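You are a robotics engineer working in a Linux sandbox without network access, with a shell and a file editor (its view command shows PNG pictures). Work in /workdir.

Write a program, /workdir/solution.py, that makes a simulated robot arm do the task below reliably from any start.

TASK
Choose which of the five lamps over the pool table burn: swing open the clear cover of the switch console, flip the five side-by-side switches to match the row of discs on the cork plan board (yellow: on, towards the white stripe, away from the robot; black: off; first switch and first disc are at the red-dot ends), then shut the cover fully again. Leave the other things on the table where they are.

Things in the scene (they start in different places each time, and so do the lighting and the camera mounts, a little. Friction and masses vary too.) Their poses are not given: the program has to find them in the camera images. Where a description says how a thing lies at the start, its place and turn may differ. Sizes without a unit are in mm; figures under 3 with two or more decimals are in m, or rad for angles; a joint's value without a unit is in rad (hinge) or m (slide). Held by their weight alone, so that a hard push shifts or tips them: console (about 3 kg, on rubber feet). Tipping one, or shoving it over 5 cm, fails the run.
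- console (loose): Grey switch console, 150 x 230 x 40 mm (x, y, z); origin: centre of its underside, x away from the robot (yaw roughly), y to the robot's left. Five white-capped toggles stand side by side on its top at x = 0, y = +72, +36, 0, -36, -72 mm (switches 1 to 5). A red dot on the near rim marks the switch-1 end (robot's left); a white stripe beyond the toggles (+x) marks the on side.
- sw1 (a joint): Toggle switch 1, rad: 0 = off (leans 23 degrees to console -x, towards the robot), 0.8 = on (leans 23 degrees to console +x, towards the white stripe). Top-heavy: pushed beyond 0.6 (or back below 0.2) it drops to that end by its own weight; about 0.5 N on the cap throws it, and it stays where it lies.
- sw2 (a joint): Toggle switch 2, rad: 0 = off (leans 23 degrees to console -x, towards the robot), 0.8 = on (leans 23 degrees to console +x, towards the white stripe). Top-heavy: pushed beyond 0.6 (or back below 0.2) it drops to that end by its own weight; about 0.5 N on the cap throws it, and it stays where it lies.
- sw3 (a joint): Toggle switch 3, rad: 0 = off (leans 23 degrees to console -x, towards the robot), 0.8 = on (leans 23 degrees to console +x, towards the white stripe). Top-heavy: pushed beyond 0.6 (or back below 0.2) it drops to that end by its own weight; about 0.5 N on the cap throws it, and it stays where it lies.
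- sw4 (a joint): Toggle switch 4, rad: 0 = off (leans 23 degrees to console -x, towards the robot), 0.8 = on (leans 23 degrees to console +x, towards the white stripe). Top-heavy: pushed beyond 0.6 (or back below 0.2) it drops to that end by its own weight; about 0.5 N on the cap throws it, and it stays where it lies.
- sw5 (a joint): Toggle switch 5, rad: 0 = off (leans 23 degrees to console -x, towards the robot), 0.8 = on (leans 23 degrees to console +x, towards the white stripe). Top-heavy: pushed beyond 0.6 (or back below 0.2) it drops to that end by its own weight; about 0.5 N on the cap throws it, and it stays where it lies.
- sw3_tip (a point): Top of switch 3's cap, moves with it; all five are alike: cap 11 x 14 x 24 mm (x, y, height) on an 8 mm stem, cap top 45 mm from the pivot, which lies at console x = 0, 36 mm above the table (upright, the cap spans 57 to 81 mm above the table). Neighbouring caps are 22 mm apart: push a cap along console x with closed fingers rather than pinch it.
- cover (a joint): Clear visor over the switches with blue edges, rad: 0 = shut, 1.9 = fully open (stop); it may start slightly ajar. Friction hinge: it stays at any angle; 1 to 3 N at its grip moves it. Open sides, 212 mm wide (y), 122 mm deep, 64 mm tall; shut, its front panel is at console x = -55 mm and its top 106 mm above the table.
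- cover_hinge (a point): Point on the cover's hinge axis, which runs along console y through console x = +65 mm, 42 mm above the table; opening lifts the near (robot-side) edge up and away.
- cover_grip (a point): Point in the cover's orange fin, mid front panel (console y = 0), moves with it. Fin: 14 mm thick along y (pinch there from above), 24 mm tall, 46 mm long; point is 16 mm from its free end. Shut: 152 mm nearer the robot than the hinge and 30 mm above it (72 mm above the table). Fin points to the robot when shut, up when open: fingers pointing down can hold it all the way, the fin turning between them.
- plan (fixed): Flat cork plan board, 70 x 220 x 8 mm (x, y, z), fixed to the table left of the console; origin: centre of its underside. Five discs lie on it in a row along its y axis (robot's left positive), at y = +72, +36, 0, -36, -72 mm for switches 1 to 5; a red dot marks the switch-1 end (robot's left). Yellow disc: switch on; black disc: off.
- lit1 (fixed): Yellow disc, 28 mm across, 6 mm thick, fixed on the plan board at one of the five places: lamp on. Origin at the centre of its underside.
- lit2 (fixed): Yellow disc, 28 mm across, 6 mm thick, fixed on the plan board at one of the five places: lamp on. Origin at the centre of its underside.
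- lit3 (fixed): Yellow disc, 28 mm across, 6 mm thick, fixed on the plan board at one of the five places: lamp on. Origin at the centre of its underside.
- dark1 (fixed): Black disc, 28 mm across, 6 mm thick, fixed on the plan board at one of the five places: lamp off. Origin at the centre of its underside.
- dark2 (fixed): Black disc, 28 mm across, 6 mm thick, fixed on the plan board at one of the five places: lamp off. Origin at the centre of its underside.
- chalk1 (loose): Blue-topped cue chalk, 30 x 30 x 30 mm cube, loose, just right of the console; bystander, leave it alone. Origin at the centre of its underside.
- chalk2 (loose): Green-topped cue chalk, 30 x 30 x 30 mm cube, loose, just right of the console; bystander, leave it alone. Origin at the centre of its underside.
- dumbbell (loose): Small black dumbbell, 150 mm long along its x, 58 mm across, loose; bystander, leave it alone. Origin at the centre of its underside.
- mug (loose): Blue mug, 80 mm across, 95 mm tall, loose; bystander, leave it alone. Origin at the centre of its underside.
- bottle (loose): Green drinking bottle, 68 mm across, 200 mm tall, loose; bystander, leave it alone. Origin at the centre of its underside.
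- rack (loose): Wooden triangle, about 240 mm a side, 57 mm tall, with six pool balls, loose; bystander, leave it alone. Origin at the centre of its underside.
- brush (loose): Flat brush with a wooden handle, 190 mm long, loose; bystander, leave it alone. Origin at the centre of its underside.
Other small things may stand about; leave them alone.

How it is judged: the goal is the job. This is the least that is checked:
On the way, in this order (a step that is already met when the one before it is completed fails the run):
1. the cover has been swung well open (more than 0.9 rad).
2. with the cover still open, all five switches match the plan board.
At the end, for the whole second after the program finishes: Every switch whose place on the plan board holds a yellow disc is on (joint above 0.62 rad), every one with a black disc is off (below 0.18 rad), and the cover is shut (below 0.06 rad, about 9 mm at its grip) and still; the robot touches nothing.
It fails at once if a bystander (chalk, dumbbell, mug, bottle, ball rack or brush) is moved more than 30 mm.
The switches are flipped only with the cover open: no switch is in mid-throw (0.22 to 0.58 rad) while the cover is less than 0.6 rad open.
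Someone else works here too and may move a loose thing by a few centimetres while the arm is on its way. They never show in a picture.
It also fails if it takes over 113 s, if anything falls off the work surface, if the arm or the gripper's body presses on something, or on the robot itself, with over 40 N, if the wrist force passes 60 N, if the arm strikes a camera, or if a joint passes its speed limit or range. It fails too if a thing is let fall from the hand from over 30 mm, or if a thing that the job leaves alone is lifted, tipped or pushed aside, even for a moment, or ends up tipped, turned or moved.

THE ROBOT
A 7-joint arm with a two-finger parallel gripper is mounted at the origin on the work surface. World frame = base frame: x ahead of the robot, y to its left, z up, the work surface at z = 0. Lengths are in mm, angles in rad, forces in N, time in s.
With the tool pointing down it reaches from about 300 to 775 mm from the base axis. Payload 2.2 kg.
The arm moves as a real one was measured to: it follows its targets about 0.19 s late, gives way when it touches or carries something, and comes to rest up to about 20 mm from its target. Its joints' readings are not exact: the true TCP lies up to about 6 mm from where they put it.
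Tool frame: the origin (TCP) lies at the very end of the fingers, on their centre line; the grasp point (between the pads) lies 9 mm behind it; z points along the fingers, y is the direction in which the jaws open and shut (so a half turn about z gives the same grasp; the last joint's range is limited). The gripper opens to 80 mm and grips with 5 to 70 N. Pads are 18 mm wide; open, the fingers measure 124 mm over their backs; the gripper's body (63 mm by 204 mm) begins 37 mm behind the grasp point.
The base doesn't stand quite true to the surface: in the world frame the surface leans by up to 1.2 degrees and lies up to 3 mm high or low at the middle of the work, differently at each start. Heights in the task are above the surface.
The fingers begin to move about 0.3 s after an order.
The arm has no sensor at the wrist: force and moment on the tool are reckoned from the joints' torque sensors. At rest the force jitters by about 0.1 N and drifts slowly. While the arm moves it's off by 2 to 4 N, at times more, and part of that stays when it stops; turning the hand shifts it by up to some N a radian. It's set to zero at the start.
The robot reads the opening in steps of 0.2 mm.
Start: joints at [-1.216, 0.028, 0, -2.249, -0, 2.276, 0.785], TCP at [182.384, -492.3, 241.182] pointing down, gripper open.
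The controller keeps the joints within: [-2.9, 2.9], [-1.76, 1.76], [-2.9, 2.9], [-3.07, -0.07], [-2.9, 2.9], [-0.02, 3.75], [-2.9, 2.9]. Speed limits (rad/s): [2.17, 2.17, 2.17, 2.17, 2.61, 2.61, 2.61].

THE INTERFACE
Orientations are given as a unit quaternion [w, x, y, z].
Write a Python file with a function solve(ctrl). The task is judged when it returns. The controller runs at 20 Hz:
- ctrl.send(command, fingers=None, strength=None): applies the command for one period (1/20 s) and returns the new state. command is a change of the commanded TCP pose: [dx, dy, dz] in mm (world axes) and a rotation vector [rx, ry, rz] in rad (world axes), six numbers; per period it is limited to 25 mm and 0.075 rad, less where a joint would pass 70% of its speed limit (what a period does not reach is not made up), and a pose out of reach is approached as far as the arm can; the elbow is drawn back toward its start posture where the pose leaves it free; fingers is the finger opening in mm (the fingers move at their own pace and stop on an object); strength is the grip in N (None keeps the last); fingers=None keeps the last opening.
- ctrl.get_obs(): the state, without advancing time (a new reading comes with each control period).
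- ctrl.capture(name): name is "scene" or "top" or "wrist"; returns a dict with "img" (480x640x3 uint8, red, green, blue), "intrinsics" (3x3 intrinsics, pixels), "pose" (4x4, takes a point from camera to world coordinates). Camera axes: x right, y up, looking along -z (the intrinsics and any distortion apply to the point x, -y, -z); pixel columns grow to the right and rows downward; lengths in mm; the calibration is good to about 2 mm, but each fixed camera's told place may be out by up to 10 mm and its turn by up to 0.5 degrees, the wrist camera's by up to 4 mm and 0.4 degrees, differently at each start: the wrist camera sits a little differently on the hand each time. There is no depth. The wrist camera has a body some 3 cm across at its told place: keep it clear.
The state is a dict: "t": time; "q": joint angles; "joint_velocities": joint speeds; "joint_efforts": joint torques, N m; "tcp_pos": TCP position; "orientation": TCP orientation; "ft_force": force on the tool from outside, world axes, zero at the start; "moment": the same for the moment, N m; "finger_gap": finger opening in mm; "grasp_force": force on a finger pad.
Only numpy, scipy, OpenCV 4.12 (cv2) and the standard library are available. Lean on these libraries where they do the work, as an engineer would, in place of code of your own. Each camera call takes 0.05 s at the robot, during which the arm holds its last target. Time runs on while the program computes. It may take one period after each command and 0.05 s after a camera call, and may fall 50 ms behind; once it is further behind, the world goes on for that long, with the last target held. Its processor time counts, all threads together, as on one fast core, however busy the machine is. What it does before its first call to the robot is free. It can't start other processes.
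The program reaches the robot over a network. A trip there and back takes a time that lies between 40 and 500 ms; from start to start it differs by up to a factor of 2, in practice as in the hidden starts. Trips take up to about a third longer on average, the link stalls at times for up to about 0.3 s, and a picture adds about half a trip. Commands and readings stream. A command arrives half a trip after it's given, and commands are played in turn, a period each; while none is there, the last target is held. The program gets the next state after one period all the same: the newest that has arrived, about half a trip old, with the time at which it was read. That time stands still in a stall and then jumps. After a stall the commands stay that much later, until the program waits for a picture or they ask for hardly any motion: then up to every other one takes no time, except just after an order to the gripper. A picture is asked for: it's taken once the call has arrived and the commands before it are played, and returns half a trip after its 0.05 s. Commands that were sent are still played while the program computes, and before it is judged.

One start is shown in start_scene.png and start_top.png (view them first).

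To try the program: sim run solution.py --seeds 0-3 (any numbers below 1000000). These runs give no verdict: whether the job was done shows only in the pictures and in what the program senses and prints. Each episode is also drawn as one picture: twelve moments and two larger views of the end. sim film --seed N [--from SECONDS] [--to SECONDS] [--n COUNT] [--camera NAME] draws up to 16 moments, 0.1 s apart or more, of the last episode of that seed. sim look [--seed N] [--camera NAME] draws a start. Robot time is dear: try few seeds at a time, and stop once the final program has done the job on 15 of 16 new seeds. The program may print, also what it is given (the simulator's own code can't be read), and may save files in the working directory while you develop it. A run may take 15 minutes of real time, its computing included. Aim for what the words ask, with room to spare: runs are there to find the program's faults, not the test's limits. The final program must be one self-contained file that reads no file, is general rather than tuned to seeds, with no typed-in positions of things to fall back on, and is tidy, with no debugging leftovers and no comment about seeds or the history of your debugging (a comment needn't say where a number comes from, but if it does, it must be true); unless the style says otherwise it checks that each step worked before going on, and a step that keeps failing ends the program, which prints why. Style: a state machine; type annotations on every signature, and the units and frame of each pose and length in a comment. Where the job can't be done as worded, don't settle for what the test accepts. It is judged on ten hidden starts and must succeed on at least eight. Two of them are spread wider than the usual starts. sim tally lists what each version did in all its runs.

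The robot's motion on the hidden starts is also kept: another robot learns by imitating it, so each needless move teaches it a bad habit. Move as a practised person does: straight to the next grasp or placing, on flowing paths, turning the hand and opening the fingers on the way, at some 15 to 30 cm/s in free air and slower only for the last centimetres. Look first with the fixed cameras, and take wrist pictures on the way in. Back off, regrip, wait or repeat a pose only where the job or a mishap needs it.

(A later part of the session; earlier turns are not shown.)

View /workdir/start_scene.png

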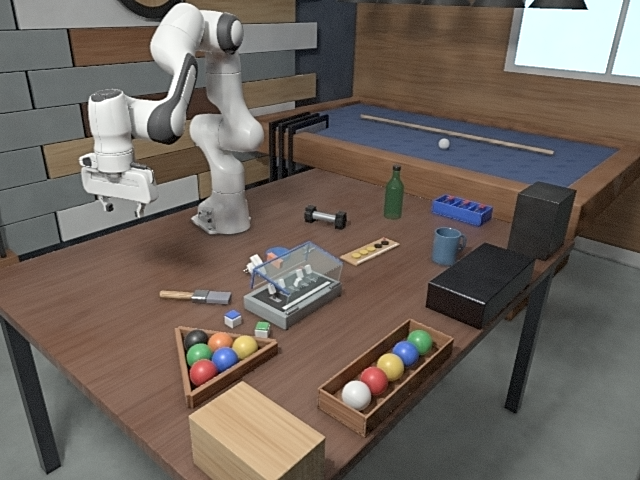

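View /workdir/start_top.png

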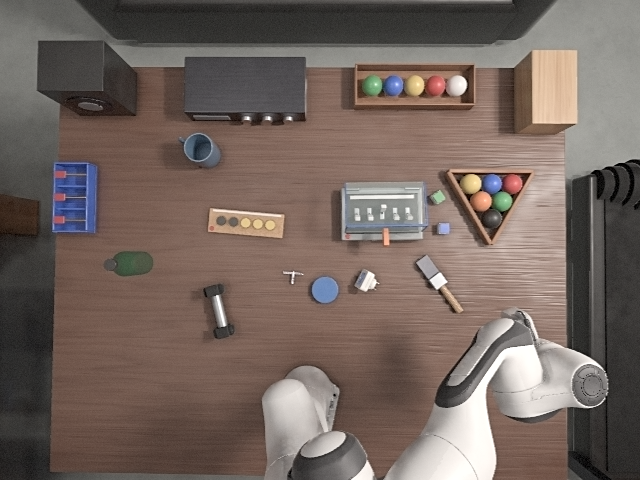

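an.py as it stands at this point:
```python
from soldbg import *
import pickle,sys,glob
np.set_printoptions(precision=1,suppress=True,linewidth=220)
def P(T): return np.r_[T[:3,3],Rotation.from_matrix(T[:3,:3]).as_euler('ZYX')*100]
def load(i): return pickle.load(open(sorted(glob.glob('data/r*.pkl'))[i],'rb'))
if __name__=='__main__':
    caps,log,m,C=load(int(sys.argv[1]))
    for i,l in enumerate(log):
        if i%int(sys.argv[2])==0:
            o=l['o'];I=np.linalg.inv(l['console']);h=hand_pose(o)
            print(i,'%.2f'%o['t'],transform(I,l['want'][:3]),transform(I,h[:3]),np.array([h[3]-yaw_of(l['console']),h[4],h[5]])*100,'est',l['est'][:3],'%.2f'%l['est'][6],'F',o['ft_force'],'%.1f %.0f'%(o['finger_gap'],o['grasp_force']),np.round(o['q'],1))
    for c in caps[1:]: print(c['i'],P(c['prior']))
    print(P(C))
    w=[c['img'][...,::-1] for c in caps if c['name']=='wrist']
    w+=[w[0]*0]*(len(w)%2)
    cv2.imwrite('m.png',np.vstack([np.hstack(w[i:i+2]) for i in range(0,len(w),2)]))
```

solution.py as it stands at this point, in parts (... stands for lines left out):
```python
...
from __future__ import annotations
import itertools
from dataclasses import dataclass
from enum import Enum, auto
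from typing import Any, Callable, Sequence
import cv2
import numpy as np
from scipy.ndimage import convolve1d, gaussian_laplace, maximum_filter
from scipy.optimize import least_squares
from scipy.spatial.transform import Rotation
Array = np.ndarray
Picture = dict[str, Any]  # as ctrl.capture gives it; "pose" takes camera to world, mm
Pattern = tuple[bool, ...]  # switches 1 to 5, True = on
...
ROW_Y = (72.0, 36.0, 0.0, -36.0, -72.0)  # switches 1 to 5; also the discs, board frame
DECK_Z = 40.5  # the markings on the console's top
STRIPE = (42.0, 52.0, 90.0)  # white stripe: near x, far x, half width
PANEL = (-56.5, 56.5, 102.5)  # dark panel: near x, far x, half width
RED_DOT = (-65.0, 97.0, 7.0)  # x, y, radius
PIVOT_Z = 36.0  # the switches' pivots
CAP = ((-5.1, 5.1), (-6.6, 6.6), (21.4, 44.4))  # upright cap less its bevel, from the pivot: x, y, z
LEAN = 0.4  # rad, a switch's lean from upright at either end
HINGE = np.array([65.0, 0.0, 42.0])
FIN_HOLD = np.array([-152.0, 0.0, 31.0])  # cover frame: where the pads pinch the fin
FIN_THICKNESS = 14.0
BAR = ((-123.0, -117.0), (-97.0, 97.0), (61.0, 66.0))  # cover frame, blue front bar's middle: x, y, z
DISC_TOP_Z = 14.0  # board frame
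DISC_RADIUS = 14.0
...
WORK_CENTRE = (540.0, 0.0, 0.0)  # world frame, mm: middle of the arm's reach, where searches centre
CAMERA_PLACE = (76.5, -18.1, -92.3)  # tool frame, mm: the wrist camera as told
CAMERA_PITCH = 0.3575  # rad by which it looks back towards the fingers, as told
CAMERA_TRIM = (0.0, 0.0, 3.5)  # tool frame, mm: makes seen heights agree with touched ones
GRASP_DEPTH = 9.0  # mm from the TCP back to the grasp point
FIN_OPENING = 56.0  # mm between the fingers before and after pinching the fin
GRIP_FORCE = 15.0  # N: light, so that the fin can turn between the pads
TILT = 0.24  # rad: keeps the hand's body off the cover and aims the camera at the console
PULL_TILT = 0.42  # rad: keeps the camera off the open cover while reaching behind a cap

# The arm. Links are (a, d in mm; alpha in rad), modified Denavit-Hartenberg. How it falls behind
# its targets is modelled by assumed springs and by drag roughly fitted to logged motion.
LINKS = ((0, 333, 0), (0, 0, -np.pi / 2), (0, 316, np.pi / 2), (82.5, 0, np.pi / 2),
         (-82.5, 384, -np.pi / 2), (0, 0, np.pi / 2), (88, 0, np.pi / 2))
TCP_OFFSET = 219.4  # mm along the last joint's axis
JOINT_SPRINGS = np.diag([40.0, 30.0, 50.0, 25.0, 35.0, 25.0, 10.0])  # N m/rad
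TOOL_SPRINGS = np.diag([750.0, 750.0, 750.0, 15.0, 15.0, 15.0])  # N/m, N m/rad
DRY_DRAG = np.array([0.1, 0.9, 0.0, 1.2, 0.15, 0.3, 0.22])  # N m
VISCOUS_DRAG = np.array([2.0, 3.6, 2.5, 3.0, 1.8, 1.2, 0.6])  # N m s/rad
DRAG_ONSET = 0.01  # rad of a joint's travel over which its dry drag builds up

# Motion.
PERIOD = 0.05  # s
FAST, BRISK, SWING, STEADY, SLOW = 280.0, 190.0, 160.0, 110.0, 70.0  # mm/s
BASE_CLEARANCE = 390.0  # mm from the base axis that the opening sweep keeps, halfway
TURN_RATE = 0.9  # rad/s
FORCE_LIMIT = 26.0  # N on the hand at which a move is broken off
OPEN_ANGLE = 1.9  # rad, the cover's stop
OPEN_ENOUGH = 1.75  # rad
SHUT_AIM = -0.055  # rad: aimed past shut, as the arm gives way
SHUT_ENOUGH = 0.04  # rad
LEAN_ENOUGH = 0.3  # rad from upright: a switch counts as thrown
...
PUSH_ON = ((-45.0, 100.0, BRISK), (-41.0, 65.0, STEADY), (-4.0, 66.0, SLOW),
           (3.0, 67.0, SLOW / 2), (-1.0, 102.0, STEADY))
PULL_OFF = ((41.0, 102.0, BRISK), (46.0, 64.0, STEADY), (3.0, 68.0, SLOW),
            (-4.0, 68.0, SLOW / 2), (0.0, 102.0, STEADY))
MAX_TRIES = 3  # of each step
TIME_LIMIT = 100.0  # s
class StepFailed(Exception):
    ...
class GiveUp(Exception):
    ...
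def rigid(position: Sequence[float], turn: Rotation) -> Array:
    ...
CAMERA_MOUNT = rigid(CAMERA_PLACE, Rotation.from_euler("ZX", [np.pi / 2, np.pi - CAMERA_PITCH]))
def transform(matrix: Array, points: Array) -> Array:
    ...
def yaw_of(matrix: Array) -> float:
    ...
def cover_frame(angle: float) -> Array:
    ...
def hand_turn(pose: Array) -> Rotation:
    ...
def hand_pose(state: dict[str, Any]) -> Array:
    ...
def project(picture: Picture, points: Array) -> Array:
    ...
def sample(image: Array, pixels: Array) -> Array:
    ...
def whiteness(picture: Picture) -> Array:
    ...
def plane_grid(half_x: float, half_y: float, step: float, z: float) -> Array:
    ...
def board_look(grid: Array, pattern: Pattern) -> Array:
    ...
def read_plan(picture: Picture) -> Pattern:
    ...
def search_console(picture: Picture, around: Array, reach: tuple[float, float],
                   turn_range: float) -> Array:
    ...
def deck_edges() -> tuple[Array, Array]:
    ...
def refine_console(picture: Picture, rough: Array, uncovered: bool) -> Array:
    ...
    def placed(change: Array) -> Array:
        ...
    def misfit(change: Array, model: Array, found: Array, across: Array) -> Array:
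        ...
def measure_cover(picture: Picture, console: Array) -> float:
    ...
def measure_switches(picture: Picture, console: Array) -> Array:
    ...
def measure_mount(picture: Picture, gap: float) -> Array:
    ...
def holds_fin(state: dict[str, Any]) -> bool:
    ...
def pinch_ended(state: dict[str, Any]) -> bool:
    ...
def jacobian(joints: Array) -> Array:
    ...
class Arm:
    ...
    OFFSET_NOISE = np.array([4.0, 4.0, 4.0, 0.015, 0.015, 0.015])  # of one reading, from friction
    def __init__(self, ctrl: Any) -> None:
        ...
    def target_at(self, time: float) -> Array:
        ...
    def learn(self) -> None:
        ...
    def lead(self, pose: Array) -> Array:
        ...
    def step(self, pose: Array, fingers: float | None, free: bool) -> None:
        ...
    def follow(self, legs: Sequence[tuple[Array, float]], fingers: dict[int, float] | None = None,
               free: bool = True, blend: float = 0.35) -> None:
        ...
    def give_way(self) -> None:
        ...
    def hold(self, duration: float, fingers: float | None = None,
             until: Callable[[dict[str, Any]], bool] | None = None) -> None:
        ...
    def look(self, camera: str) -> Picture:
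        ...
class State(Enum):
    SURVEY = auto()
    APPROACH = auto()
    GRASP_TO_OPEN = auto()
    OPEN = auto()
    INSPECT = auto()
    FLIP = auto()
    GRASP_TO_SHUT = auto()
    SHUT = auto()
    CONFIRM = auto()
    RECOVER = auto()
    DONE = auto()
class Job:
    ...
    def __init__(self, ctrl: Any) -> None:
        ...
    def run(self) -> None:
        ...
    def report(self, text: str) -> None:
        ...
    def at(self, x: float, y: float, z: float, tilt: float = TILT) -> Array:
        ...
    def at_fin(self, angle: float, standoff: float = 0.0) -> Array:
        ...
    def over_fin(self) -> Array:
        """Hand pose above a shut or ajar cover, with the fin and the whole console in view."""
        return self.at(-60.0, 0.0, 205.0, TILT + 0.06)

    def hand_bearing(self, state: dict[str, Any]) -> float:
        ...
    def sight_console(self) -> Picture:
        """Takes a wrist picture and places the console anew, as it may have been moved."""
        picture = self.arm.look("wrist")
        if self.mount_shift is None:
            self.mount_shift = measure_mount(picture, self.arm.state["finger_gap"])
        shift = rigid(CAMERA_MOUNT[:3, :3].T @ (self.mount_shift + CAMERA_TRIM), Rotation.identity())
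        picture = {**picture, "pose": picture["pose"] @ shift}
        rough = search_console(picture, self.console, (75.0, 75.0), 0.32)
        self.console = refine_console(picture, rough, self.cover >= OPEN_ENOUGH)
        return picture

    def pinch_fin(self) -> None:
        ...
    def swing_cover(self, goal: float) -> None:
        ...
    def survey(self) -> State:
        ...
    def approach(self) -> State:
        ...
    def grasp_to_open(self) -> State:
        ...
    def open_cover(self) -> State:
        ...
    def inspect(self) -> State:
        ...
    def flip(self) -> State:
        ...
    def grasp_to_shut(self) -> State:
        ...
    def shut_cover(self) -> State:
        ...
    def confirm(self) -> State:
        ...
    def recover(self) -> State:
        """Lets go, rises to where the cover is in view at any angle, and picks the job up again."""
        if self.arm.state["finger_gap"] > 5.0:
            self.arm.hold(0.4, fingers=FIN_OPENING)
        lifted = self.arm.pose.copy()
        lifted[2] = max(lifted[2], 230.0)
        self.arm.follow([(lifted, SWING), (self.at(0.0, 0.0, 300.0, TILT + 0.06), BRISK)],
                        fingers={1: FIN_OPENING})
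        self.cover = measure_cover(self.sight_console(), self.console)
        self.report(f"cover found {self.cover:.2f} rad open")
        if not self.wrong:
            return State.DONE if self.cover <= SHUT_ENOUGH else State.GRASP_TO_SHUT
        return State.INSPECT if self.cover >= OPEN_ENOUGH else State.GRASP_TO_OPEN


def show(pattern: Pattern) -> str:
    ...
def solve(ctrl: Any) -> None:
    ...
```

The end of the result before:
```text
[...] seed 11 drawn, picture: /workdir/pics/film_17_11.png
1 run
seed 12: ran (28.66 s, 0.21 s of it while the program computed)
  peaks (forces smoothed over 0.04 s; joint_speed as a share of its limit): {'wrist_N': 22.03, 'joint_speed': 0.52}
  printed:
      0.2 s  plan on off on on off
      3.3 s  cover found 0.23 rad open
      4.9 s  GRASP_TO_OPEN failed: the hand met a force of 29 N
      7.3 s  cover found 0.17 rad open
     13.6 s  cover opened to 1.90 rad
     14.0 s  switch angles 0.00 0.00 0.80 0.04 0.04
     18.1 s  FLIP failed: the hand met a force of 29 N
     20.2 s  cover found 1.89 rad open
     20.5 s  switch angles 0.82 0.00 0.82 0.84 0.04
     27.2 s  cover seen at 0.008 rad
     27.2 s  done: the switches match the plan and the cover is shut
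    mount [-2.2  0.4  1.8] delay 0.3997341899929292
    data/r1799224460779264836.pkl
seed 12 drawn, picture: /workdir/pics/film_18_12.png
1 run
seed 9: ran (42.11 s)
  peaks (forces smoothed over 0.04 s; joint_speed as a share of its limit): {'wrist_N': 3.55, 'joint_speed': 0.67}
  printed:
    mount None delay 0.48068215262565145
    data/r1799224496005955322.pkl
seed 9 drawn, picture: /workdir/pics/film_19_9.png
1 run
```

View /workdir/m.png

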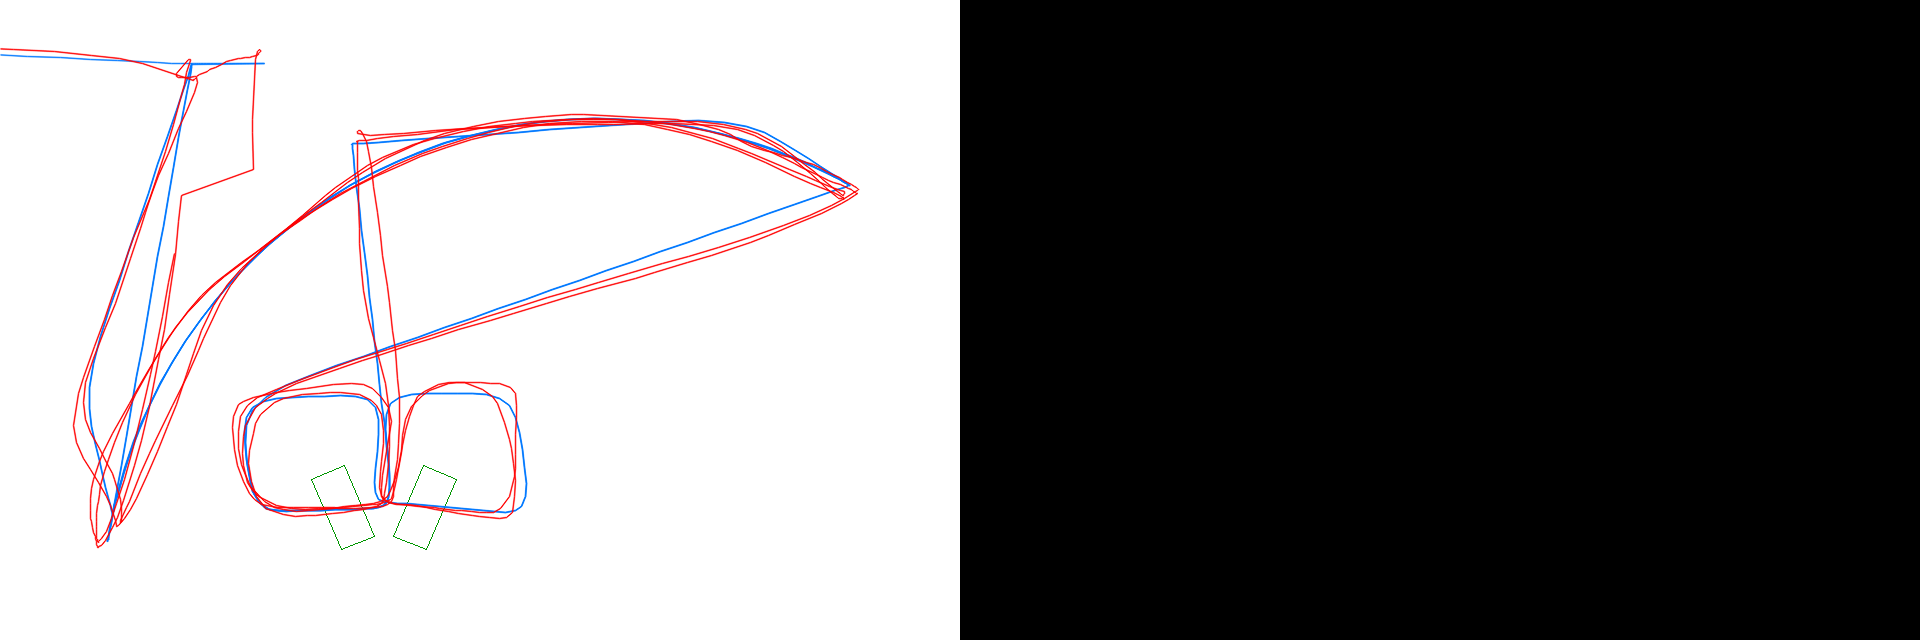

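```bash
cd /workdir; python3 - <<'E'
from an import *
caps,log,m,C=load(-3)
w=[c for c in caps if c['name']=='wrist']
for c,op in zip(w,[0,0,1,1,1,1,1,1,0]):
    c={**c,'pose':c['pose']@rigid(CAMERA_MOUNT[:3,:3].T@(m+CAMERA_TRIM),Rotation.identity())}
    try:
        R=search_console(c,c['prior'],(75,75),.32);print(P(c['prior']),P(R),end=' ');T=refine_console(c,R,op);print(P(T),end=' ')
        print(measure_switches(c,T),end=' ');print(measure_cover(c,T))
    except StepFailed as e: print(e)
w=[c['img'][...,::-1] for c in w][:6]
cv2.imwrite('m.png',np.vstack([np.hstack(w[:3]),np.hstack(w[3:])]))
E
```

View /workdir/m.png

```text
[m 0.26] [ 531.9 -100.2    0.   -28.     0.     0. ] [ 588.7 -141.5    0.   -28.     0.     0. ] too little of the console's markings is in view
[m 0.49] [ 531.9 -100.2    0.   -28.     0.     0. ] [ 590.7 -145.2    0.   -28.     0.     0. ] [in 119] [ 591.6 -145.8    4.7  -26.7   -2.6   -0. ] 0.24/0.14 0.24/0.16 0.30/0.10 0.15/0.05 0.16/0.05 [-0.4 -0.4  0.4 -0.4 -0.4] [c 0.46] 0.06399999999999992
[m 0.52] [ 591.6 -145.8    4.7  -26.7   -2.6   -0. ] [ 588.7 -145.     4.6  -26.7   -2.6   -0. ] [in 79] [ 587.8 -143.3    0.9  -27.    -2.9   -6.8] 0.09/0.02 0.05/0.03 the cap of switch 2 was not found
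[m 0.55] [ 587.8 -143.3    0.9  -27.    -2.9   -6.8] [ 592.7 -147.8    1.3  -27.    -2.9   -6.8] [in 148] [ 591.3 -147.6    3.   -26.6   -3.1   -3. ] 0.27/0.15 0.27/0.25 0.30/0.14 0.24/0.14 0.18/0.07 [-0.4 -0.4  0.4 -0.4 -0.4] [c 0.12] the cover's blue edge was not found
[m 0.62] [ 591.3 -147.6    3.   -26.6   -3.1   -3. ] [ 590.5 -150.5    3.1  -26.6   -3.1   -3. ] [in 148] [ 590.8 -148.4    2.4  -26.8   -3.1   -2.9] 0.25/0.14 0.27/0.22 0.30/0.14 0.25/0.16 0.19/0.08 [-0.4 -0.4  0.4 -0.4 -0.4] [c 0.16] 1.8439999999999983
[m 0.63] [ 590.8 -148.4    2.4  -26.8   -3.1   -2.9] [ 590.8 -148.4    2.4  -26.8   -3.1   -2.9] [in 147] [ 590.8 -148.     2.6  -26.7   -3.3   -2.8] 0.26/0.13 0.27/0.18 0.30/0.14 0.27/0.16 0.19/0.08 [-0.4 -0.4  0.4 -0.4 -0.4] [c 0.16] 1.8439999999999983
[m 0.61] [ 578.3 -144.5    2.2  -26.7   -3.3   -2.8] [ 590.6 -144.8    2.5  -26.7   -3.3   -2.8] [in 128] [ 590.6 -143.2    2.7  -26.3   -3.2   -2.9] 0.24/0.02 0.28/0.13 0.27/0.13 0.20/0.07 0.12/0.04 [-0.4  0.2  0.4 -0.4  0.2] [c 0.07] the cover's blue edge was not found
[m 0.54] [ 590.6 -143.2    2.7  -26.3   -3.2   -2.9] [ 589.9 -146.1    2.8  -26.3   -3.2   -2.9] [in 128] [ 590.6 -143.6    2.7  -26.4   -2.8   -3.4] 0.24/0.03 0.28/0.07 0.25/0.14 0.16/0.09 0.20/0.04 [-0.4  0.4  0.4 -0.4  0.4] [c 0.04] the cover's blue edge was not found
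[m 0.41] [ 590.6 -143.6    2.7  -26.4   -2.8   -3.4] [ 590.6 -143.6    2.7  -26.4   -2.8   -3.4] [in 123] [ 591.2 -143.2    2.7  -26.5   -2.9   -3.4] 0.16/0.04 0.25/0.09 0.26/0.17 0.19/0.05 0.27/0.07 [-0.4  0.4  0.4 -0.4  0.4] [c 0.49] 0.01999999999999995
```

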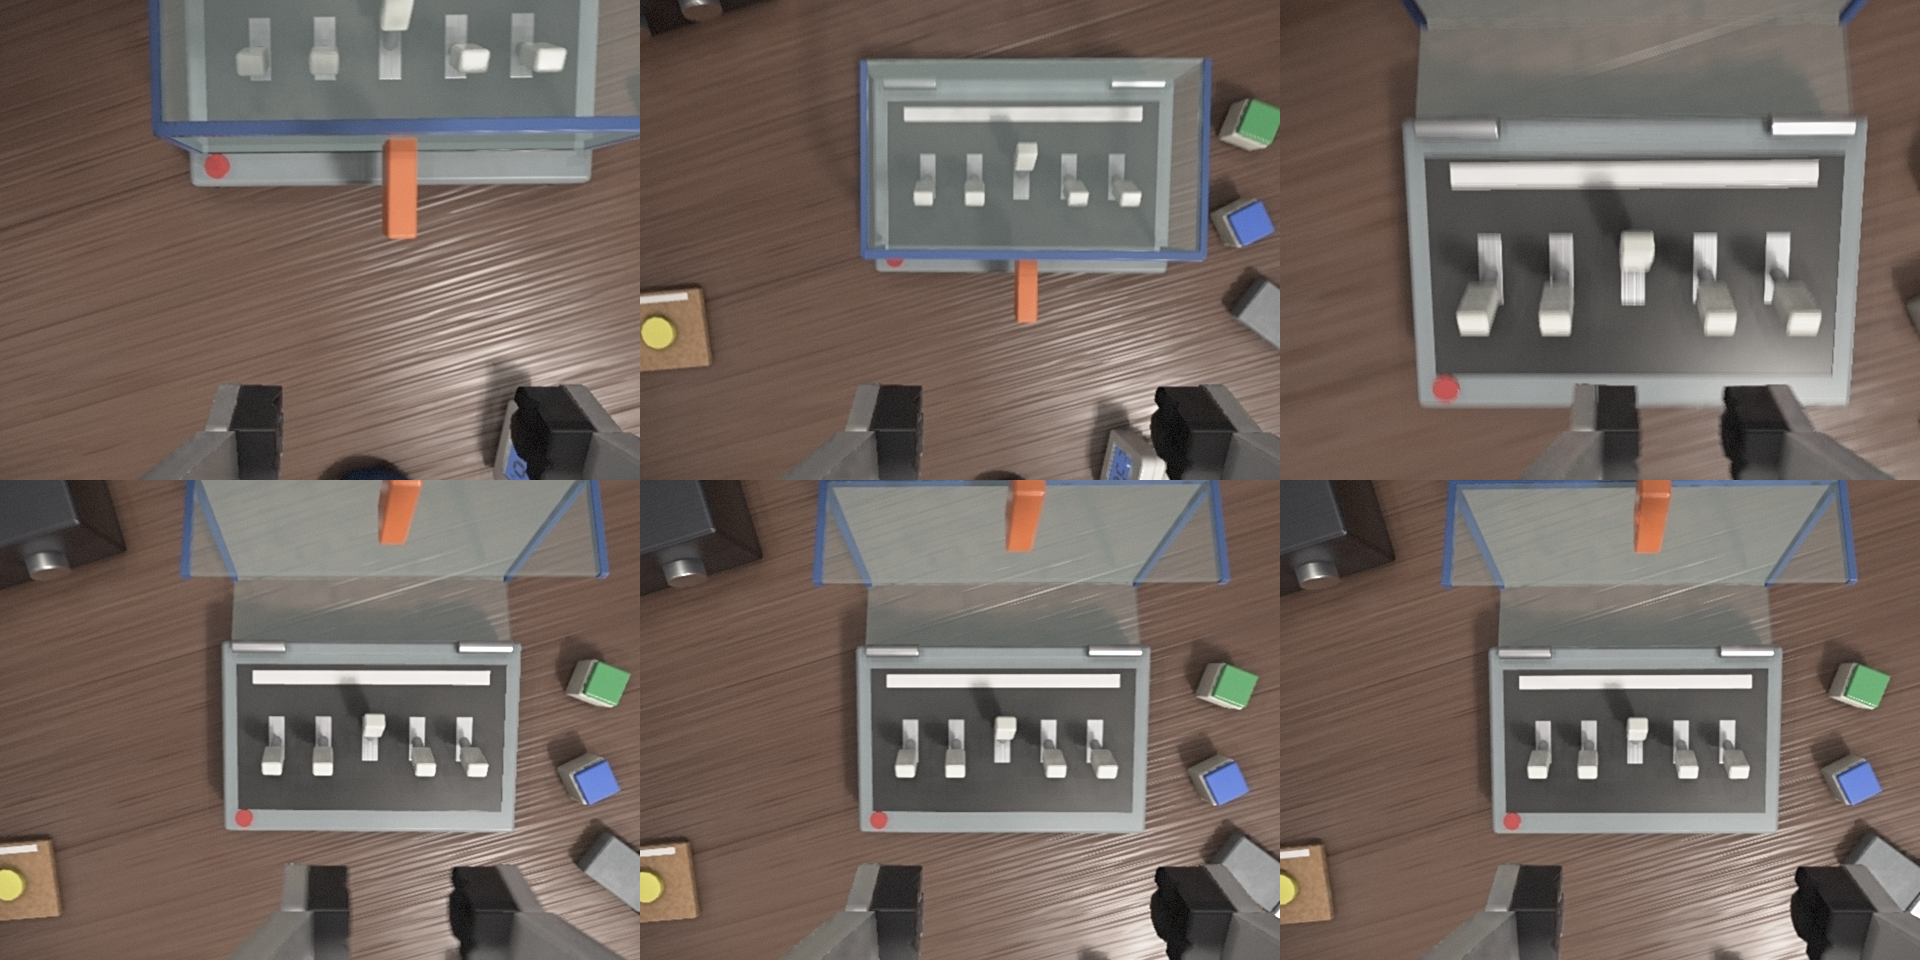

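```bash
cd /workdir; python3 - <<'E'
s=open('solution.py').read()
def rep(a,b):
    global s
    assert a in s,a
    s=s.replace(a,b)
rep('''        picture = self.arm.look("wrist")
''','''        self.arm.hold(CATCH_UP)
        picture = self.arm.look("wrist")
''')
rep("TURN_RATE =","CATCH_UP = 0.15  # s for the lagging arm to slow down, lest a wrist picture blur\nTURN_RATE =")
rep("self.at(0.0, 0.0, 300.0, TILT + 0.06)","self.at(22.0, 0.0, 320.0, VIEW_TILT)")
rep("TILT + 0.06","VIEW_TILT")
rep("PULL_TILT =","VIEW_TILT = 0.3  # rad: aims the camera nearly straight down\nPULL_TILT =")
open('solution.py','w').write(s)
E
cat solution.py; awk 'length>104' solution.py
```

```text
"""Open the console's cover, set its five switches to the plan board, shut the cover.

Lengths are in mm, angles in rad, times in s, forces in N. Frames:
  world    the robot's base: x ahead, y left, z up.
  console  origin at the centre of its underside: x away from the robot, y left, z up.
  cover    origin on the hinge axis; its axes are the console's when the cover is shut.
  board    origin at the centre of the plan board's underside, axes as for the console.
  tool     origin at the TCP, z along the fingers, y along the jaws' travel.
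A "hand pose" is [x, y, z, yaw, tilt, roll]: the TCP in the world frame (mm) and the hand's
turn from pointing straight down (rad); positive tilt points the fingers away from the robot.
"""
from __future__ import annotations

import itertools
from dataclasses import dataclass
from enum import Enum, auto
from typing import Any, Callable, Sequence

import cv2
import numpy as np
from scipy.ndimage import convolve1d, gaussian_laplace, maximum_filter
from scipy.optimize import least_squares
from scipy.spatial.transform import Rotation

Array = np.ndarray
Picture = dict[str, Any]  # as ctrl.capture gives it; "pose" takes camera to world, mm
Pattern = tuple[bool, ...]  # switches 1 to 5, True = on

# The console and the board (mm; console frame unless said otherwise).
ROW_Y = (72.0, 36.0, 0.0, -36.0, -72.0)  # switches 1 to 5; also the discs, board frame
DECK_Z = 40.5  # the markings on the console's top
STRIPE = (42.0, 52.0, 90.0)  # white stripe: near x, far x, half width
PANEL = (-56.5, 56.5, 102.5)  # dark panel: near x, far x, half width
RED_DOT = (-65.0, 97.0, 7.0)  # x, y, radius
PIVOT_Z = 36.0  # the switches' pivots
CAP = ((-5.1, 5.1), (-6.6, 6.6), (21.4, 44.4))  # upright cap less its bevel, from the pivot: x, y, z
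LEAN = 0.4  # rad, a switch's lean from upright at either end
HINGE = np.array([65.0, 0.0, 42.0])
FIN_HOLD = np.array([-152.0, 0.0, 31.0])  # cover frame: where the pads pinch the fin
FIN_THICKNESS = 14.0
BAR = ((-123.0, -117.0), (-97.0, 97.0), (61.0, 66.0))  # cover frame, blue front bar's middle: x, y, z
DISC_TOP_Z = 14.0  # board frame
DISC_RADIUS = 14.0

# The hand.
WORK_CENTRE = (540.0, 0.0, 0.0)  # world frame, mm: middle of the arm's reach, where searches centre
CAMERA_PLACE = (76.5, -18.1, -92.3)  # tool frame, mm: the wrist camera as told
CAMERA_PITCH = 0.3575  # rad by which it looks back towards the fingers, as told
CAMERA_TRIM = (0.0, 0.0, 3.5)  # tool frame, mm: makes seen heights agree with touched ones
GRASP_DEPTH = 9.0  # mm from the TCP back to the grasp point
FIN_OPENING = 56.0  # mm between the fingers before and after pinching the fin
GRIP_FORCE = 15.0  # N: light, so that the fin can turn between the pads
TILT = 0.24  # rad: keeps the hand's body off the cover and aims the camera at the console
VIEW_TILT = 0.3  # rad: aims the camera nearly straight down
PULL_TILT = 0.42  # rad: keeps the camera off the open cover while reaching behind a cap

# The arm. Links are (a, d in mm; alpha in rad), modified Denavit-Hartenberg. How it falls behind
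# its targets is modelled by assumed springs and by drag roughly fitted to logged motion.
LINKS = ((0, 333, 0), (0, 0, -np.pi / 2), (0, 316, np.pi / 2), (82.5, 0, np.pi / 2),
         (-82.5, 384, -np.pi / 2), (0, 0, np.pi / 2), (88, 0, np.pi / 2))
TCP_OFFSET = 219.4  # mm along the last joint's axis
JOINT_SPRINGS = np.diag([40.0, 30.0, 50.0, 25.0, 35.0, 25.0, 10.0])  # N m/rad
TOOL_SPRINGS = np.diag([750.0, 750.0, 750.0, 15.0, 15.0, 15.0])  # N/m, N m/rad
DRY_DRAG = np.array([0.1, 0.9, 0.0, 1.2, 0.15, 0.3, 0.22])  # N m
VISCOUS_DRAG = np.array([2.0, 3.6, 2.5, 3.0, 1.8, 1.2, 0.6])  # N m s/rad
DRAG_ONSET = 0.01  # rad of a joint's travel over which its dry drag builds up

# Motion.
PERIOD = 0.05  # s
FAST, BRISK, SWING, STEADY, SLOW = 280.0, 190.0, 160.0, 110.0, 70.0  # mm/s
BASE_CLEARANCE = 390.0  # mm from the base axis that the opening sweep keeps, halfway
CATCH_UP = 0.15  # s for the lagging arm to slow down, lest a wrist picture blur
TURN_RATE = 0.9  # rad/s
FORCE_LIMIT = 26.0  # N on the hand at which a move is broken off
OPEN_ANGLE = 1.9  # rad, the cover's stop
OPEN_ENOUGH = 1.75  # rad
SHUT_AIM = -0.055  # rad: aimed past shut, as the arm gives way
SHUT_ENOUGH = 0.04  # rad
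LEAN_ENOUGH = 0.3  # rad from upright: a switch counts as thrown
# Strokes of the TCP, as (x, z in the console frame, mm; speed in mm/s): to above the starting
# place, down beside the cap, through it, easing into the end of the throw, and up.
PUSH_ON = ((-45.0, 100.0, BRISK), (-41.0, 65.0, STEADY), (-4.0, 66.0, SLOW),
           (3.0, 67.0, SLOW / 2), (-1.0, 102.0, STEADY))
PULL_OFF = ((41.0, 102.0, BRISK), (46.0, 64.0, STEADY), (3.0, 68.0, SLOW),
            (-4.0, 68.0, SLOW / 2), (0.0, 102.0, STEADY))
MAX_TRIES = 3  # of each step
TIME_LIMIT = 100.0  # s


class StepFailed(Exception):
    """A step did not work; the message says how."""


class GiveUp(Exception):
    """There is no use in trying further; the message says why."""


# ---------------------------------------------------------------------------- geometry

def rigid(position: Sequence[float], turn: Rotation) -> Array:
    """4x4 transform from a position (mm) and a rotation, both in the parent frame."""
    matrix = np.eye(4)
    matrix[:3, :3], matrix[:3, 3] = turn.as_matrix(), position
    return matrix


# The wrist camera as told: camera-to-tool, mm.
CAMERA_MOUNT = rigid(CAMERA_PLACE, Rotation.from_euler("ZX", [np.pi / 2, np.pi - CAMERA_PITCH]))


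def transform(matrix: Array, points: Array) -> Array:
    """Points (..., 3; mm) taken from a transform's child frame to its parent frame."""
    return points @ matrix[:3, :3].T + matrix[:3, 3]


def yaw_of(matrix: Array) -> float:
    """Heading (rad) of a transform's x axis in its parent frame."""
    return float(np.arctan2(matrix[1, 0], matrix[0, 0]))


def cover_frame(angle: float) -> Array:
    """Cover-to-console transform (mm) at an opening angle (rad)."""
    return rigid(HINGE, Rotation.from_euler("y", angle))


def hand_turn(pose: Array) -> Rotation:
    """Tool-to-world rotation of a hand pose."""
    return Rotation.from_euler("ZYX", [pose[3], -pose[4], pose[5] + np.pi])


def hand_pose(state: dict[str, Any]) -> Array:
    """The hand pose that a robot state reports."""
    turn = Rotation.from_quat(state["orientation"], scalar_first=True)
    yaw, pitch, roll = (turn * Rotation.from_euler("x", -np.pi)).as_euler("ZYX")
    return np.r_[state["tcp_pos"], yaw, -pitch, roll]


# ------------------------------------------------------------------------------ vision

def project(picture: Picture, points: Array) -> Array:
    """Pixels (..., 2) of world points (..., 3; mm)."""
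    k = picture["intrinsics"]
    x, y, z = np.moveaxis(transform(np.linalg.inv(picture["pose"]), points), -1, 0)
    return np.stack([k[0, 2] - k[0, 0] * x / z, k[1, 2] + k[1, 1] * y / z], -1)


def sample(image: Array, pixels: Array) -> Array:
    """A float image's values at pixels (..., n, 2); NaN outside the image."""
    where = pixels.reshape(-1, pixels.shape[-2], 2).astype(np.float32)
    values = cv2.remap(image, where, None, cv2.INTER_LINEAR,
                       borderMode=cv2.BORDER_CONSTANT, borderValue=(np.nan,) * 4)
    return values.reshape(pixels.shape[:-1] + image.shape[2:])


def whiteness(picture: Picture) -> Array:
    """Log of the dimmest colour channel: high on white and grey, with shadows as mere offsets."""
    red, green, blue = cv2.split(picture["img"])
    dimmest = cv2.min(cv2.min(red, green), blue).astype(np.float32)
    return cv2.log(cv2.GaussianBlur(dimmest, (0, 0), 0.8) + 20.0)


def plane_grid(half_x: float, half_y: float, step: float, z: float) -> Array:
    """Points (rows, columns, 3; mm) of a level grid centred on a frame's z axis."""
    xs, ys = (np.arange(-round(h / step), round(h / step) + 1) * step for h in (half_x, half_y))
    x, y = np.meshgrid(xs, ys, indexing="ij")
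    return np.stack([x, y, np.full_like(x, z)], -1)


def board_look(grid: Array, pattern: Pattern) -> Array:
    """Rough RGB colours of the plan board, with a pattern of discs, at board points (mm)."""
    x, y = grid[..., 0], grid[..., 1]
    colours = np.full(grid.shape, (125, 95, 85), np.float32)
    colours[(abs(x) < 35) & (abs(y) < 110)] = (200, 155, 120)
    colours[(abs(x - 28) < 3) & (abs(y) < 100)] = (235, 225, 220)
    for disc_y, lit in zip(ROW_Y, pattern):
        colours[np.hypot(x, y - disc_y) < DISC_RADIUS] = (230, 205, 110) if lit else (80, 78, 75)
    return colours


def read_plan(picture: Picture) -> Pattern:
    """The plan: of all boards that the yellowest blobs could lie on, the one that looks right."""
    image, step = picture["img"].astype(np.float32), 3.0  # mm, the grid's pitch
    table = transform(rigid(WORK_CENTRE, Rotation.identity()), plane_grid(300, 660, step, DISC_TOP_Z))
    red, green, blue = cv2.split(np.nan_to_num(sample(image, project(picture, table))))
    yellowness = np.minimum(red, green) - blue
    blobs = -gaussian_laplace(yellowness, 0.7 * DISC_RADIUS / step)
    peaks = blobs == maximum_filter(blobs, round(2 * DISC_RADIUS / step))
    discs = table[peaks][np.argsort(-blobs[peaks])[:16]]  # world frame, mm
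    discs = discs[np.argsort(-discs[:, 1])]

    grid = plane_grid(44, 120, 2.5, 0.0)
    patterns = [p for p in itertools.product((False, True), repeat=5) if sum(p) == 3]
    looks = np.array([board_look(grid, pattern) for pattern in patterns])
    models = (looks - looks.mean((1, 2), keepdims=True)).reshape(len(patterns), -1)
    models /= np.linalg.norm(models, axis=1, keepdims=True)
    scores = np.zeros(len(patterns))  # each pattern's best correlation
    for left, right in itertools.combinations(discs, 2):
        along = left - right
        turn = Rotation.from_euler("z", np.arctan2(-along[0], along[1]))
        for i, j in itertools.combinations(range(5), 2):
            if abs(np.linalg.norm(along) - (ROW_Y[i] - ROW_Y[j])) > 8:
                continue
            centre = (left + right) / 2 - turn.apply([0, (ROW_Y[i] + ROW_Y[j]) / 2, 0])
            board = transform(rigid(centre, turn), grid)
            seen = np.nan_to_num(sample(image, project(picture, board)))
            seen = (seen - seen.mean((0, 1))).ravel()
            scores = np.maximum(scores, models @ seen / (np.linalg.norm(seen) + 1e-6))
    second, best = np.sort(scores)[-2:]
    if best < 0.55 or best - second < 0.04:
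        raise StepFailed(f"the plan board can't be read (matches {best:.2f} and {second:.2f})")
    return patterns[scores.argmax()]


def search_console(picture: Picture, around: Array, reach: tuple[float, float],
                   turn_range: float) -> Array:
    """Rough console-to-world transform (mm), by matching a template of the console's top.

    The search spans +-reach (x, y; mm) and +-turn_range (rad) in the frame `around`.
    """
    step, half = 3.0, 138.0  # mm: the grid's pitch, and half the template's side
    grid = plane_grid(reach[0] + half, reach[1] + half, step, DECK_Z)
    seen = sample(whiteness(picture), project(picture, transform(around, grid)))
    if np.isnan(seen).all():
        raise StepFailed("the console is out of view")
    seen = np.where(np.isnan(seen), np.nanmedian(seen), seen).astype(np.float32)
    seen -= cv2.GaussianBlur(seen, (0, 0), 8)
    patch = plane_grid(half, half, step, 0.0)
    x, y = patch[..., 0], abs(patch[..., 1])
    model = np.zeros(x.shape, np.float32)
    model[(abs(x) < 75) & (y < 115)] = 0.5
    model[(abs(x) < PANEL[1]) & (y < PANEL[2])] = 0.15
    model[(x > STRIPE[0] - 1) & (x < STRIPE[1]) & (y < STRIPE[2])] = 0.9
    model -= cv2.GaussianBlur(model, (0, 0), 8)
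    middle = len(model) // 2
    matches = []
    for turn in np.arange(-turn_range, turn_range + 0.01, 0.04):
        warp = cv2.getRotationMatrix2D((middle, middle), np.degrees(turn), 1.0)
        turned = cv2.warpAffine(model, warp, model.shape)
        _, score, _, (column, row) = cv2.minMaxLoc(
            cv2.matchTemplate(seen, turned, cv2.TM_CCOEFF_NORMED))
        matches.append((score, turn, row + middle, column + middle))
    score, turn, row, column = max(matches)
    if score < 0.25:
        raise StepFailed(f"the console was not found (match {score:.2f})")
    return around @ rigid([*grid[row, column, :2], 0.0], Rotation.from_euler("z", turn))


def deck_edges() -> tuple[Array, Array]:
    """Points on the markings' edges (console frame, mm) and unit normals to the brighter side."""
    points, normals = [], []
    for (near, far, half), outward in ((STRIPE, -1.0), (PANEL, 1.0)):
        for side, x in ((-1.0, near), (1.0, far)):
            for y in np.linspace(4 - half, half - 4, 24):
                points.append((x, y, DECK_Z))
                normals.append((side * outward, 0, 0))
            for along in np.linspace(near + 3, far - 3, 6 + int((far - near) / 10)):
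                points.append((along, side * half, DECK_Z))
                normals.append((0, side * outward, 0))
    for angle in np.linspace(0, 2 * np.pi, 16, endpoint=False):
        normals.append((np.cos(angle), np.sin(angle), 0))
        points.append(np.array([*RED_DOT[:2], DECK_Z]) + RED_DOT[2] * np.array(normals[-1]))
    return np.array(points), np.array(normals)


def refine_console(picture: Picture, rough: Array, uncovered: bool) -> Array:
    """Console-to-world transform (mm), fitted to the edges of its markings in a close picture."""
    image = whiteness(picture)
    points, normals = deck_edges()
    leeway = np.array([0.006, 0.006])  # rad of roll and pitch that weigh as much as one pixel
    if not uncovered:  # the cover's foot masks the panel's near edge, without which roll is vague
        keep = points[:, 0] != PANEL[0]
        points, normals, leeway[0] = points[keep], normals[keep], 0.0003

    def placed(change: Array) -> Array:
        """`rough` after a shift (mm) and a rotation vector (rad) in its own frame."""
        return rough @ rigid(change[:3], Rotation.from_rotvec(change[3:]))

    def misfit(change: Array, model: Array, found: Array, across: Array) -> Array:
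        """Pixel distances from the model's edges to those found, and a pull to the lean so far."""
        pixels = project(picture, transform(placed(change), model))
        return np.r_[((pixels - found) * across).sum(1), change[3:5] / leeway]

    change = np.zeros(6)
    for radius in (12, 6, 3):  # pixels
        pixels = project(picture, transform(placed(change), points))
        across = project(picture, transform(placed(change), points + normals)) - pixels
        across /= np.linalg.norm(across, axis=1, keepdims=True)
        offsets = np.arange(-radius - 1, radius + 1.1, 0.25)
        profile = sample(image, pixels[:, None] + offsets[:, None] * across[:, None])
        rise = np.nan_to_num(profile[:, 8:] - profile[:, :-8])
        good = rise.max(1) > 0.06
        if good.sum() < 50:
            raise StepFailed("too little of the console's markings is in view")
        found = pixels + offsets[4 + rise.argmax(1), None] * across
< truncated lines 295-437 >
... @ slope.T + noise)
        self.estimate += gain @ surprise
        self.estimate[6] = np.clip(self.estimate[6], 0.15, 1.3)
        self.covariance -= gain @ slope @ self.covariance

    def lead(self, pose: Array) -> Array:
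        """The shift (world frame, mm) and turn (rad) that overcome drag on the way to a hand pose."""
        move = np.r_[(pose[:3] - self.pose[:3]) / 1000,
                     (hand_turn(pose) * hand_turn(self.pose).inv()).as_rotvec()]
        jac = jacobian(self.state["q"])
        travel = jac.T @ np.linalg.solve(jac @ jac.T + 1e-3 * np.eye(6), move)  # rad, by joint
        self.drag_side = np.clip(self.drag_side + travel / DRAG_ONSET, -1.0, 1.0)
        torque = DRY_DRAG * self.drag_side + VISCOUS_DRAG * travel / PERIOD
        give = jac @ np.linalg.solve(JOINT_SPRINGS + jac.T @ TOOL_SPRINGS @ jac, torque)
        return np.r_[give[:3] * 1000, give[3:]]

    def step(self, pose: Array, fingers: float | None, free: bool) -> None:
        """One period towards a hand pose; fingers in mm. Only a free hand's offset is learned."""
        target, lead, read_at = pose - self.estimate[:6], self.lead(pose), self.state["t"]
        place, turn = target[:3] + lead[:3], Rotation.from_rotvec(lead[3:]) * hand_turn(target)
        command = np.r_[place - self.sent[0], (turn * self.sent[1].inv()).as_rotvec()]
        self.state = self.ctrl.send(command, fingers=fingers,
                                    strength=None if fingers is None else GRIP_FORCE)
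        self.sent = (place, turn)
        self.pose, self.clock = pose, max(self.clock + PERIOD, self.state["t"])
        self.times.append(self.clock)
        self.targets.append(target)
        if holds_fin(self.state):
            self.last_grip = self.state
        if free and self.state["t"] > read_at:
            self.learn()

    def follow(self, legs: Sequence[tuple[Array, float]], fingers: dict[int, float] | None = None,
               free: bool = True, blend: float = 0.35) -> None:
        """Flows through legs of (hand pose, speed in mm/s), rounding corners over `blend` s.

        `fingers` maps a leg's index to an opening (mm) that is ordered as the leg begins.
        """
        poses = np.array([self.pose] + [pose for pose, _ in legs])
        moves = np.diff(poses, axis=0)
        spans = np.maximum(np.linalg.norm(moves[:, :3], axis=1) / [speed for _, speed in legs],
                           np.linalg.norm(moves[:, 3:], axis=1) / TURN_RATE)
        knots = blend / 2 + np.r_[0.0, np.cumsum(spans + 1e-6)]
        times = np.arange(PERIOD, knots[-1] + blend / 2 + PERIOD, PERIOD)
        path = np.stack([np.interp(times, knots, column) for column in poses.T], 1)
        window = np.hanning(2 * round(blend / PERIOD / 2) + 3)[1:-1]
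        path = convolve1d(path, window / window.sum(), axis=0, mode="nearest")
        orders = {np.searchsorted(times, knots[leg]): gap for leg, gap in (fingers or {}).items()}
        resting_force = np.array(self.state["ft_force"])
        for i, pose in enumerate(path):
            self.step(pose, orders.get(i), free)
            force = np.linalg.norm(self.state["ft_force"])
            if force > max(FORCE_LIMIT, np.linalg.norm(resting_force) + 10):
                self.give_way()
                raise StepFailed(f"the hand met a force of {force:.0f} N")

    def give_way(self) -> None:
        """Takes the target back to where the hand is."""
        for pose in np.linspace(self.pose, hand_pose(self.state), 7)[1:]:
            self.step(pose, None, False)

    def hold(self, duration: float, fingers: float | None = None,
             until: Callable[[dict[str, Any]], bool] | None = None) -> None:
        """Stays put for a duration (s), or until a state passes a test; fingers in mm."""
        for i in range(round(duration / PERIOD)):
            self.step(self.pose, fingers if i == 0 else None, False)
            if until is not None and until(self.state):
                return

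    def look(self, camera: str) -> Picture:
        """Takes a picture, keeping count of the time that passes."""
        picture = self.ctrl.capture(camera)
        self.state = self.ctrl.get_obs()
        self.clock = max(self.clock + PERIOD, self.state["t"])
        self.times.append(self.clock)
        self.targets.append(self.targets[-1])
        return picture


# ----------------------------------------------------------------------------- the job

class State(Enum):
    SURVEY = auto()
    APPROACH = auto()
    GRASP_TO_OPEN = auto()
    OPEN = auto()
    INSPECT = auto()
    FLIP = auto()
    GRASP_TO_SHUT = auto()
    SHUT = auto()
    CONFIRM = auto()
    RECOVER = auto()
    DONE = auto()


class Job:
    """The state machine. Each state's method does one step, checks it and names the next."""

    def __init__(self, ctrl: Any) -> None:
        self.arm = Arm(ctrl)
        self.failures = dict.fromkeys(State, 0)
        self.plan: Pattern = ()
        self.wrong = list(range(len(ROW_Y)))  # indices of the switches not yet seen to be right
        self.console = np.eye(4)  # console-to-world, mm
        self.cover = 0.0  # rad open
        self.held_at = 0.0  # rad by which the grasp point's bearing exceeds the cover's angle
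        self.passes = 0  # over the row of switches
        self.mount_shift: Array | None = None  # wrist camera from its told place; tool frame, mm

    def run(self) -> None:
        """Steps through the states until the job is done or a step keeps failing."""
        steps: dict[State, Callable[[], State]] = {
            State.SURVEY: self.survey, State.APPROACH: self.approach,
            State.GRASP_TO_OPEN: self.grasp_to_open, State.OPEN: self.open_cover,
            State.INSPECT: self.inspect, State.FLIP: self.flip,
            State.GRASP_TO_SHUT: self.grasp_to_shut, State.SHUT: self.shut_cover,
            State.CONFIRM: self.confirm, State.RECOVER: self.recover}
        state = State.SURVEY
        while state is not State.DONE:
            if self.arm.clock > TIME_LIMIT:
                raise GiveUp(f"out of time before {state.name}")
            try:
                state = steps[state]()
            except StepFailed as failure:
                self.failures[state] += 1
                self.report(f"{state.name} failed: {failure}")
                if self.failures[state] >= MAX_TRIES:
                    raise GiveUp(f"{state.name} keeps failing: {failure}") from failure
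                state = state if state is State.SURVEY else State.RECOVER
        self.report("done: the switches match the plan and the cover is shut")

    # Helpers.

    def report(self, text: str) -> None:
        """Prints a line of progress."""
        print(f"{self.arm.clock:5.1f} s  {text}")

    def at(self, x: float, y: float, z: float, tilt: float = TILT) -> Array:
        """Hand pose, square to the console, with the TCP at a console point (mm); tilt in rad."""
        return np.r_[transform(self.console, np.array([x, y, z])), yaw_of(self.console), tilt, 0.0]

    def at_fin(self, angle: float, standoff: float = 0.0) -> Array:
        """Hand pose that holds the fin at a cover angle (rad), or stands off from it (mm)."""
        slant = TILT + 0.4 * angle  # rad from upright towards the robot: the way in and out
        tcp = (transform(cover_frame(angle), FIN_HOLD)
               + GRASP_DEPTH * np.array([np.sin(TILT), 0.0, -np.cos(TILT)])
               + standoff * np.array([-np.sin(slant), 0.0, np.cos(slant)]))
        return self.at(*tcp)

    def over_fin(self) -> Array:
        """Hand pose above a shut or ajar cover, with the fin and the whole console in view."""
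        return self.at(-60.0, 0.0, 205.0, VIEW_TILT)

    def hand_bearing(self, state: dict[str, Any]) -> float:
        """Angle (rad) about the hinge from the console's -x up to a state's grasp point."""
        pose = hand_pose(state)
        grasp = pose[:3] - hand_turn(pose).apply([0.0, 0.0, GRASP_DEPTH])
        x, _, z = transform(np.linalg.inv(self.console), grasp) - HINGE
        return float(np.arctan2(z, -x))

    def sight_console(self) -> Picture:
        """Takes a wrist picture and places the console anew, as it may have been moved."""
        self.arm.hold(CATCH_UP)
        picture = self.arm.look("wrist")
        if self.mount_shift is None:
            self.mount_shift = measure_mount(picture, self.arm.state["finger_gap"])
        shift = rigid(CAMERA_MOUNT[:3, :3].T @ (self.mount_shift + CAMERA_TRIM), Rotation.identity())
        picture = {**picture, "pose": picture["pose"] @ shift}
        rough = search_console(picture, self.console, (75.0, 75.0), 0.32)
        self.console = refine_console(picture, rough, self.cover >= OPEN_ENOUGH)
        return picture

    def pinch_fin(self) -> None:
        """Brings the open fingers round the fin and shuts them on it."""
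        self.arm.follow([(self.at_fin(self.cover, standoff), speed)
                         for standoff, speed in ((40.0, BRISK), (12.0, STEADY), (0.0, SLOW))],
                        fingers={2: 0.0})
        self.arm.hold(2.2, until=pinch_ended)
        if not holds_fin(self.arm.state):
            raise StepFailed(f"no fin between the fingers (gap {self.arm.state['finger_gap']:.1f} mm)")
        self.held_at = self.hand_bearing(self.arm.state) - self.cover

    def swing_cover(self, goal: float) -> None:
        """Carries the fin along its arc to a cover angle (rad), easing in, and lets go."""
        angles = np.linspace(self.cover, goal, 50)[1:]
        speeds = np.interp(abs(goal - angles), (0.04, 0.3), (SLOW / 2, SWING))
        self.arm.follow([(self.at_fin(angle), speed) for angle, speed in zip(angles, speeds)],
                        free=False)
        held = holds_fin(self.arm.state)
        self.arm.hold(0.2, fingers=FIN_OPENING)
        if not held:
            raise StepFailed("the fin slipped from the fingers")

    # States.

    def survey(self) -> State:
        """Reads the plan and roughly places the console, from a fixed camera."""
        picture = self.arm.look("scene" if self.failures[State.SURVEY] == 1 else "top")
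        self.plan = read_plan(picture)
        self.console = search_console(picture, rigid(WORK_CENTRE, Rotation.identity()),
                                      (230.0, 420.0), 0.72)
        self.report(f"plan {show(self.plan)}")
        return State.APPROACH

    def approach(self) -> State:
        """Sweeps to above the fin and takes a close look at the console and its cover."""
        goal = self.over_fin()
        halfway = (self.arm.pose + goal) / 2
        halfway[:2] *= max(1.0, BASE_CLEARANCE / np.linalg.norm(halfway[:2]))
        self.arm.follow([(halfway, FAST), (goal, FAST)], fingers={0: FIN_OPENING}, blend=0.7)
        self.cover = measure_cover(self.sight_console(), self.console)
        self.report(f"cover found {self.cover:.2f} rad open")
        return State.GRASP_TO_OPEN

    def grasp_to_open(self) -> State:
        """Takes the fin of the shut or ajar cover."""
        self.pinch_fin()
        return State.OPEN

    def open_cover(self) -> State:
        """Swings the cover up to its stop, which leaves room for the wrist camera, and leaves it."""
        self.swing_cover(OPEN_ANGLE)
        self.arm.follow([(self.at_fin(OPEN_ANGLE, 40.0), SWING), (self.at(-25.0, 0.0, 165.0), FAST)],
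                        fingers={1: 0.0})
        self.cover = min(self.hand_bearing(self.arm.last_grip) - self.held_at, OPEN_ANGLE)
        if self.cover < OPEN_ENOUGH:
            raise StepFailed(f"the cover only opened to {self.cover:.2f} rad")
        self.report(f"cover opened to {self.cover:.2f} rad")
        return State.INSPECT

    def inspect(self) -> State:
        """Sees from above which switches don't lie fully at the end that the plan asks for."""
        leans = measure_switches(self.sight_console(), self.console)
        self.wrong = [i for i, on in enumerate(self.plan)
                      if (leans[i] if on else -leans[i]) < LEAN_ENOUGH]
        self.report("switch angles " + " ".join(f"{lean + LEAN:.2f}" for lean in leans))
        return State.FLIP if self.wrong else State.GRASP_TO_SHUT

    def flip(self) -> State:
        """Throws each wrong switch with the shut fingertips, hopping from one to the next."""
        if self.passes >= MAX_TRIES:
            raise GiveUp(f"switch {self.wrong[0] + 1} can't be thrown")
        further = 4.0 * self.passes  # mm, for a switch that an earlier stroke left short
        self.passes += 1
        legs = []
        for i in self.wrong:
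            stroke, tilt, way = (PUSH_ON, TILT, 1) if self.plan[i] else (PULL_OFF, PULL_TILT, -1)
            for x, z, speed in stroke:
                beyond = way * further if x * way > -10 else 0.0
                legs.append((self.at(x + beyond, ROW_Y[i], z, tilt), speed))
        self.arm.follow(legs + [(self.at(-10.0, 0.0, 180.0), BRISK)],
                        fingers={0: 0.0, len(legs): FIN_OPENING}, blend=0.3)
        return State.INSPECT

    def grasp_to_shut(self) -> State:
        """Takes the fin of the open cover."""
        self.pinch_fin()
        return State.SHUT

    def shut_cover(self) -> State:
        """Swings the cover down on to the console and lifts the hand clear."""
        self.swing_cover(SHUT_AIM)
        self.cover = 0.0
        self.arm.follow([(self.at_fin(0.0, 40.0), SWING), (self.over_fin(), BRISK)])
        return State.CONFIRM

    def confirm(self) -> State:
        """Sees that the cover has stayed shut."""
        self.cover = measure_cover(self.sight_console(), self.console)
        if self.cover > SHUT_ENOUGH:
            raise StepFailed(f"the cover is still {self.cover:.2f} rad open")
        self.report(f"cover seen at {self.cover:.3f} rad")
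        return State.DONE

    def recover(self) -> State:
        """Lets go, rises to where the cover is in view at any angle, and picks the job up again."""
        if self.arm.state["finger_gap"] > 5.0:
            self.arm.hold(0.4, fingers=FIN_OPENING)
        lifted = self.arm.pose.copy()
        lifted[2] = max(lifted[2], 230.0)
        self.arm.follow([(lifted, SWING), (self.at(22.0, 0.0, 320.0, VIEW_TILT), BRISK)],
                        fingers={1: FIN_OPENING})
        self.cover = measure_cover(self.sight_console(), self.console)
        self.report(f"cover found {self.cover:.2f} rad open")
        if not self.wrong:
            return State.DONE if self.cover <= SHUT_ENOUGH else State.GRASP_TO_SHUT
        return State.INSPECT if self.cover >= OPEN_ENOUGH else State.GRASP_TO_OPEN


def show(pattern: Pattern) -> str:
    """A pattern in words."""
    return " ".join("on" if on else "off" for on in pattern)


def solve(ctrl: Any) -> None:
    """Entry point."""
    try:
        Job(ctrl).run()
    except GiveUp as reason:
        print(f"Stopped: {reason}.")
        scores += np.nan_to_num(sample(blueness, rim - outward) - sample(blueness, rim + outward)).mean(1)
```

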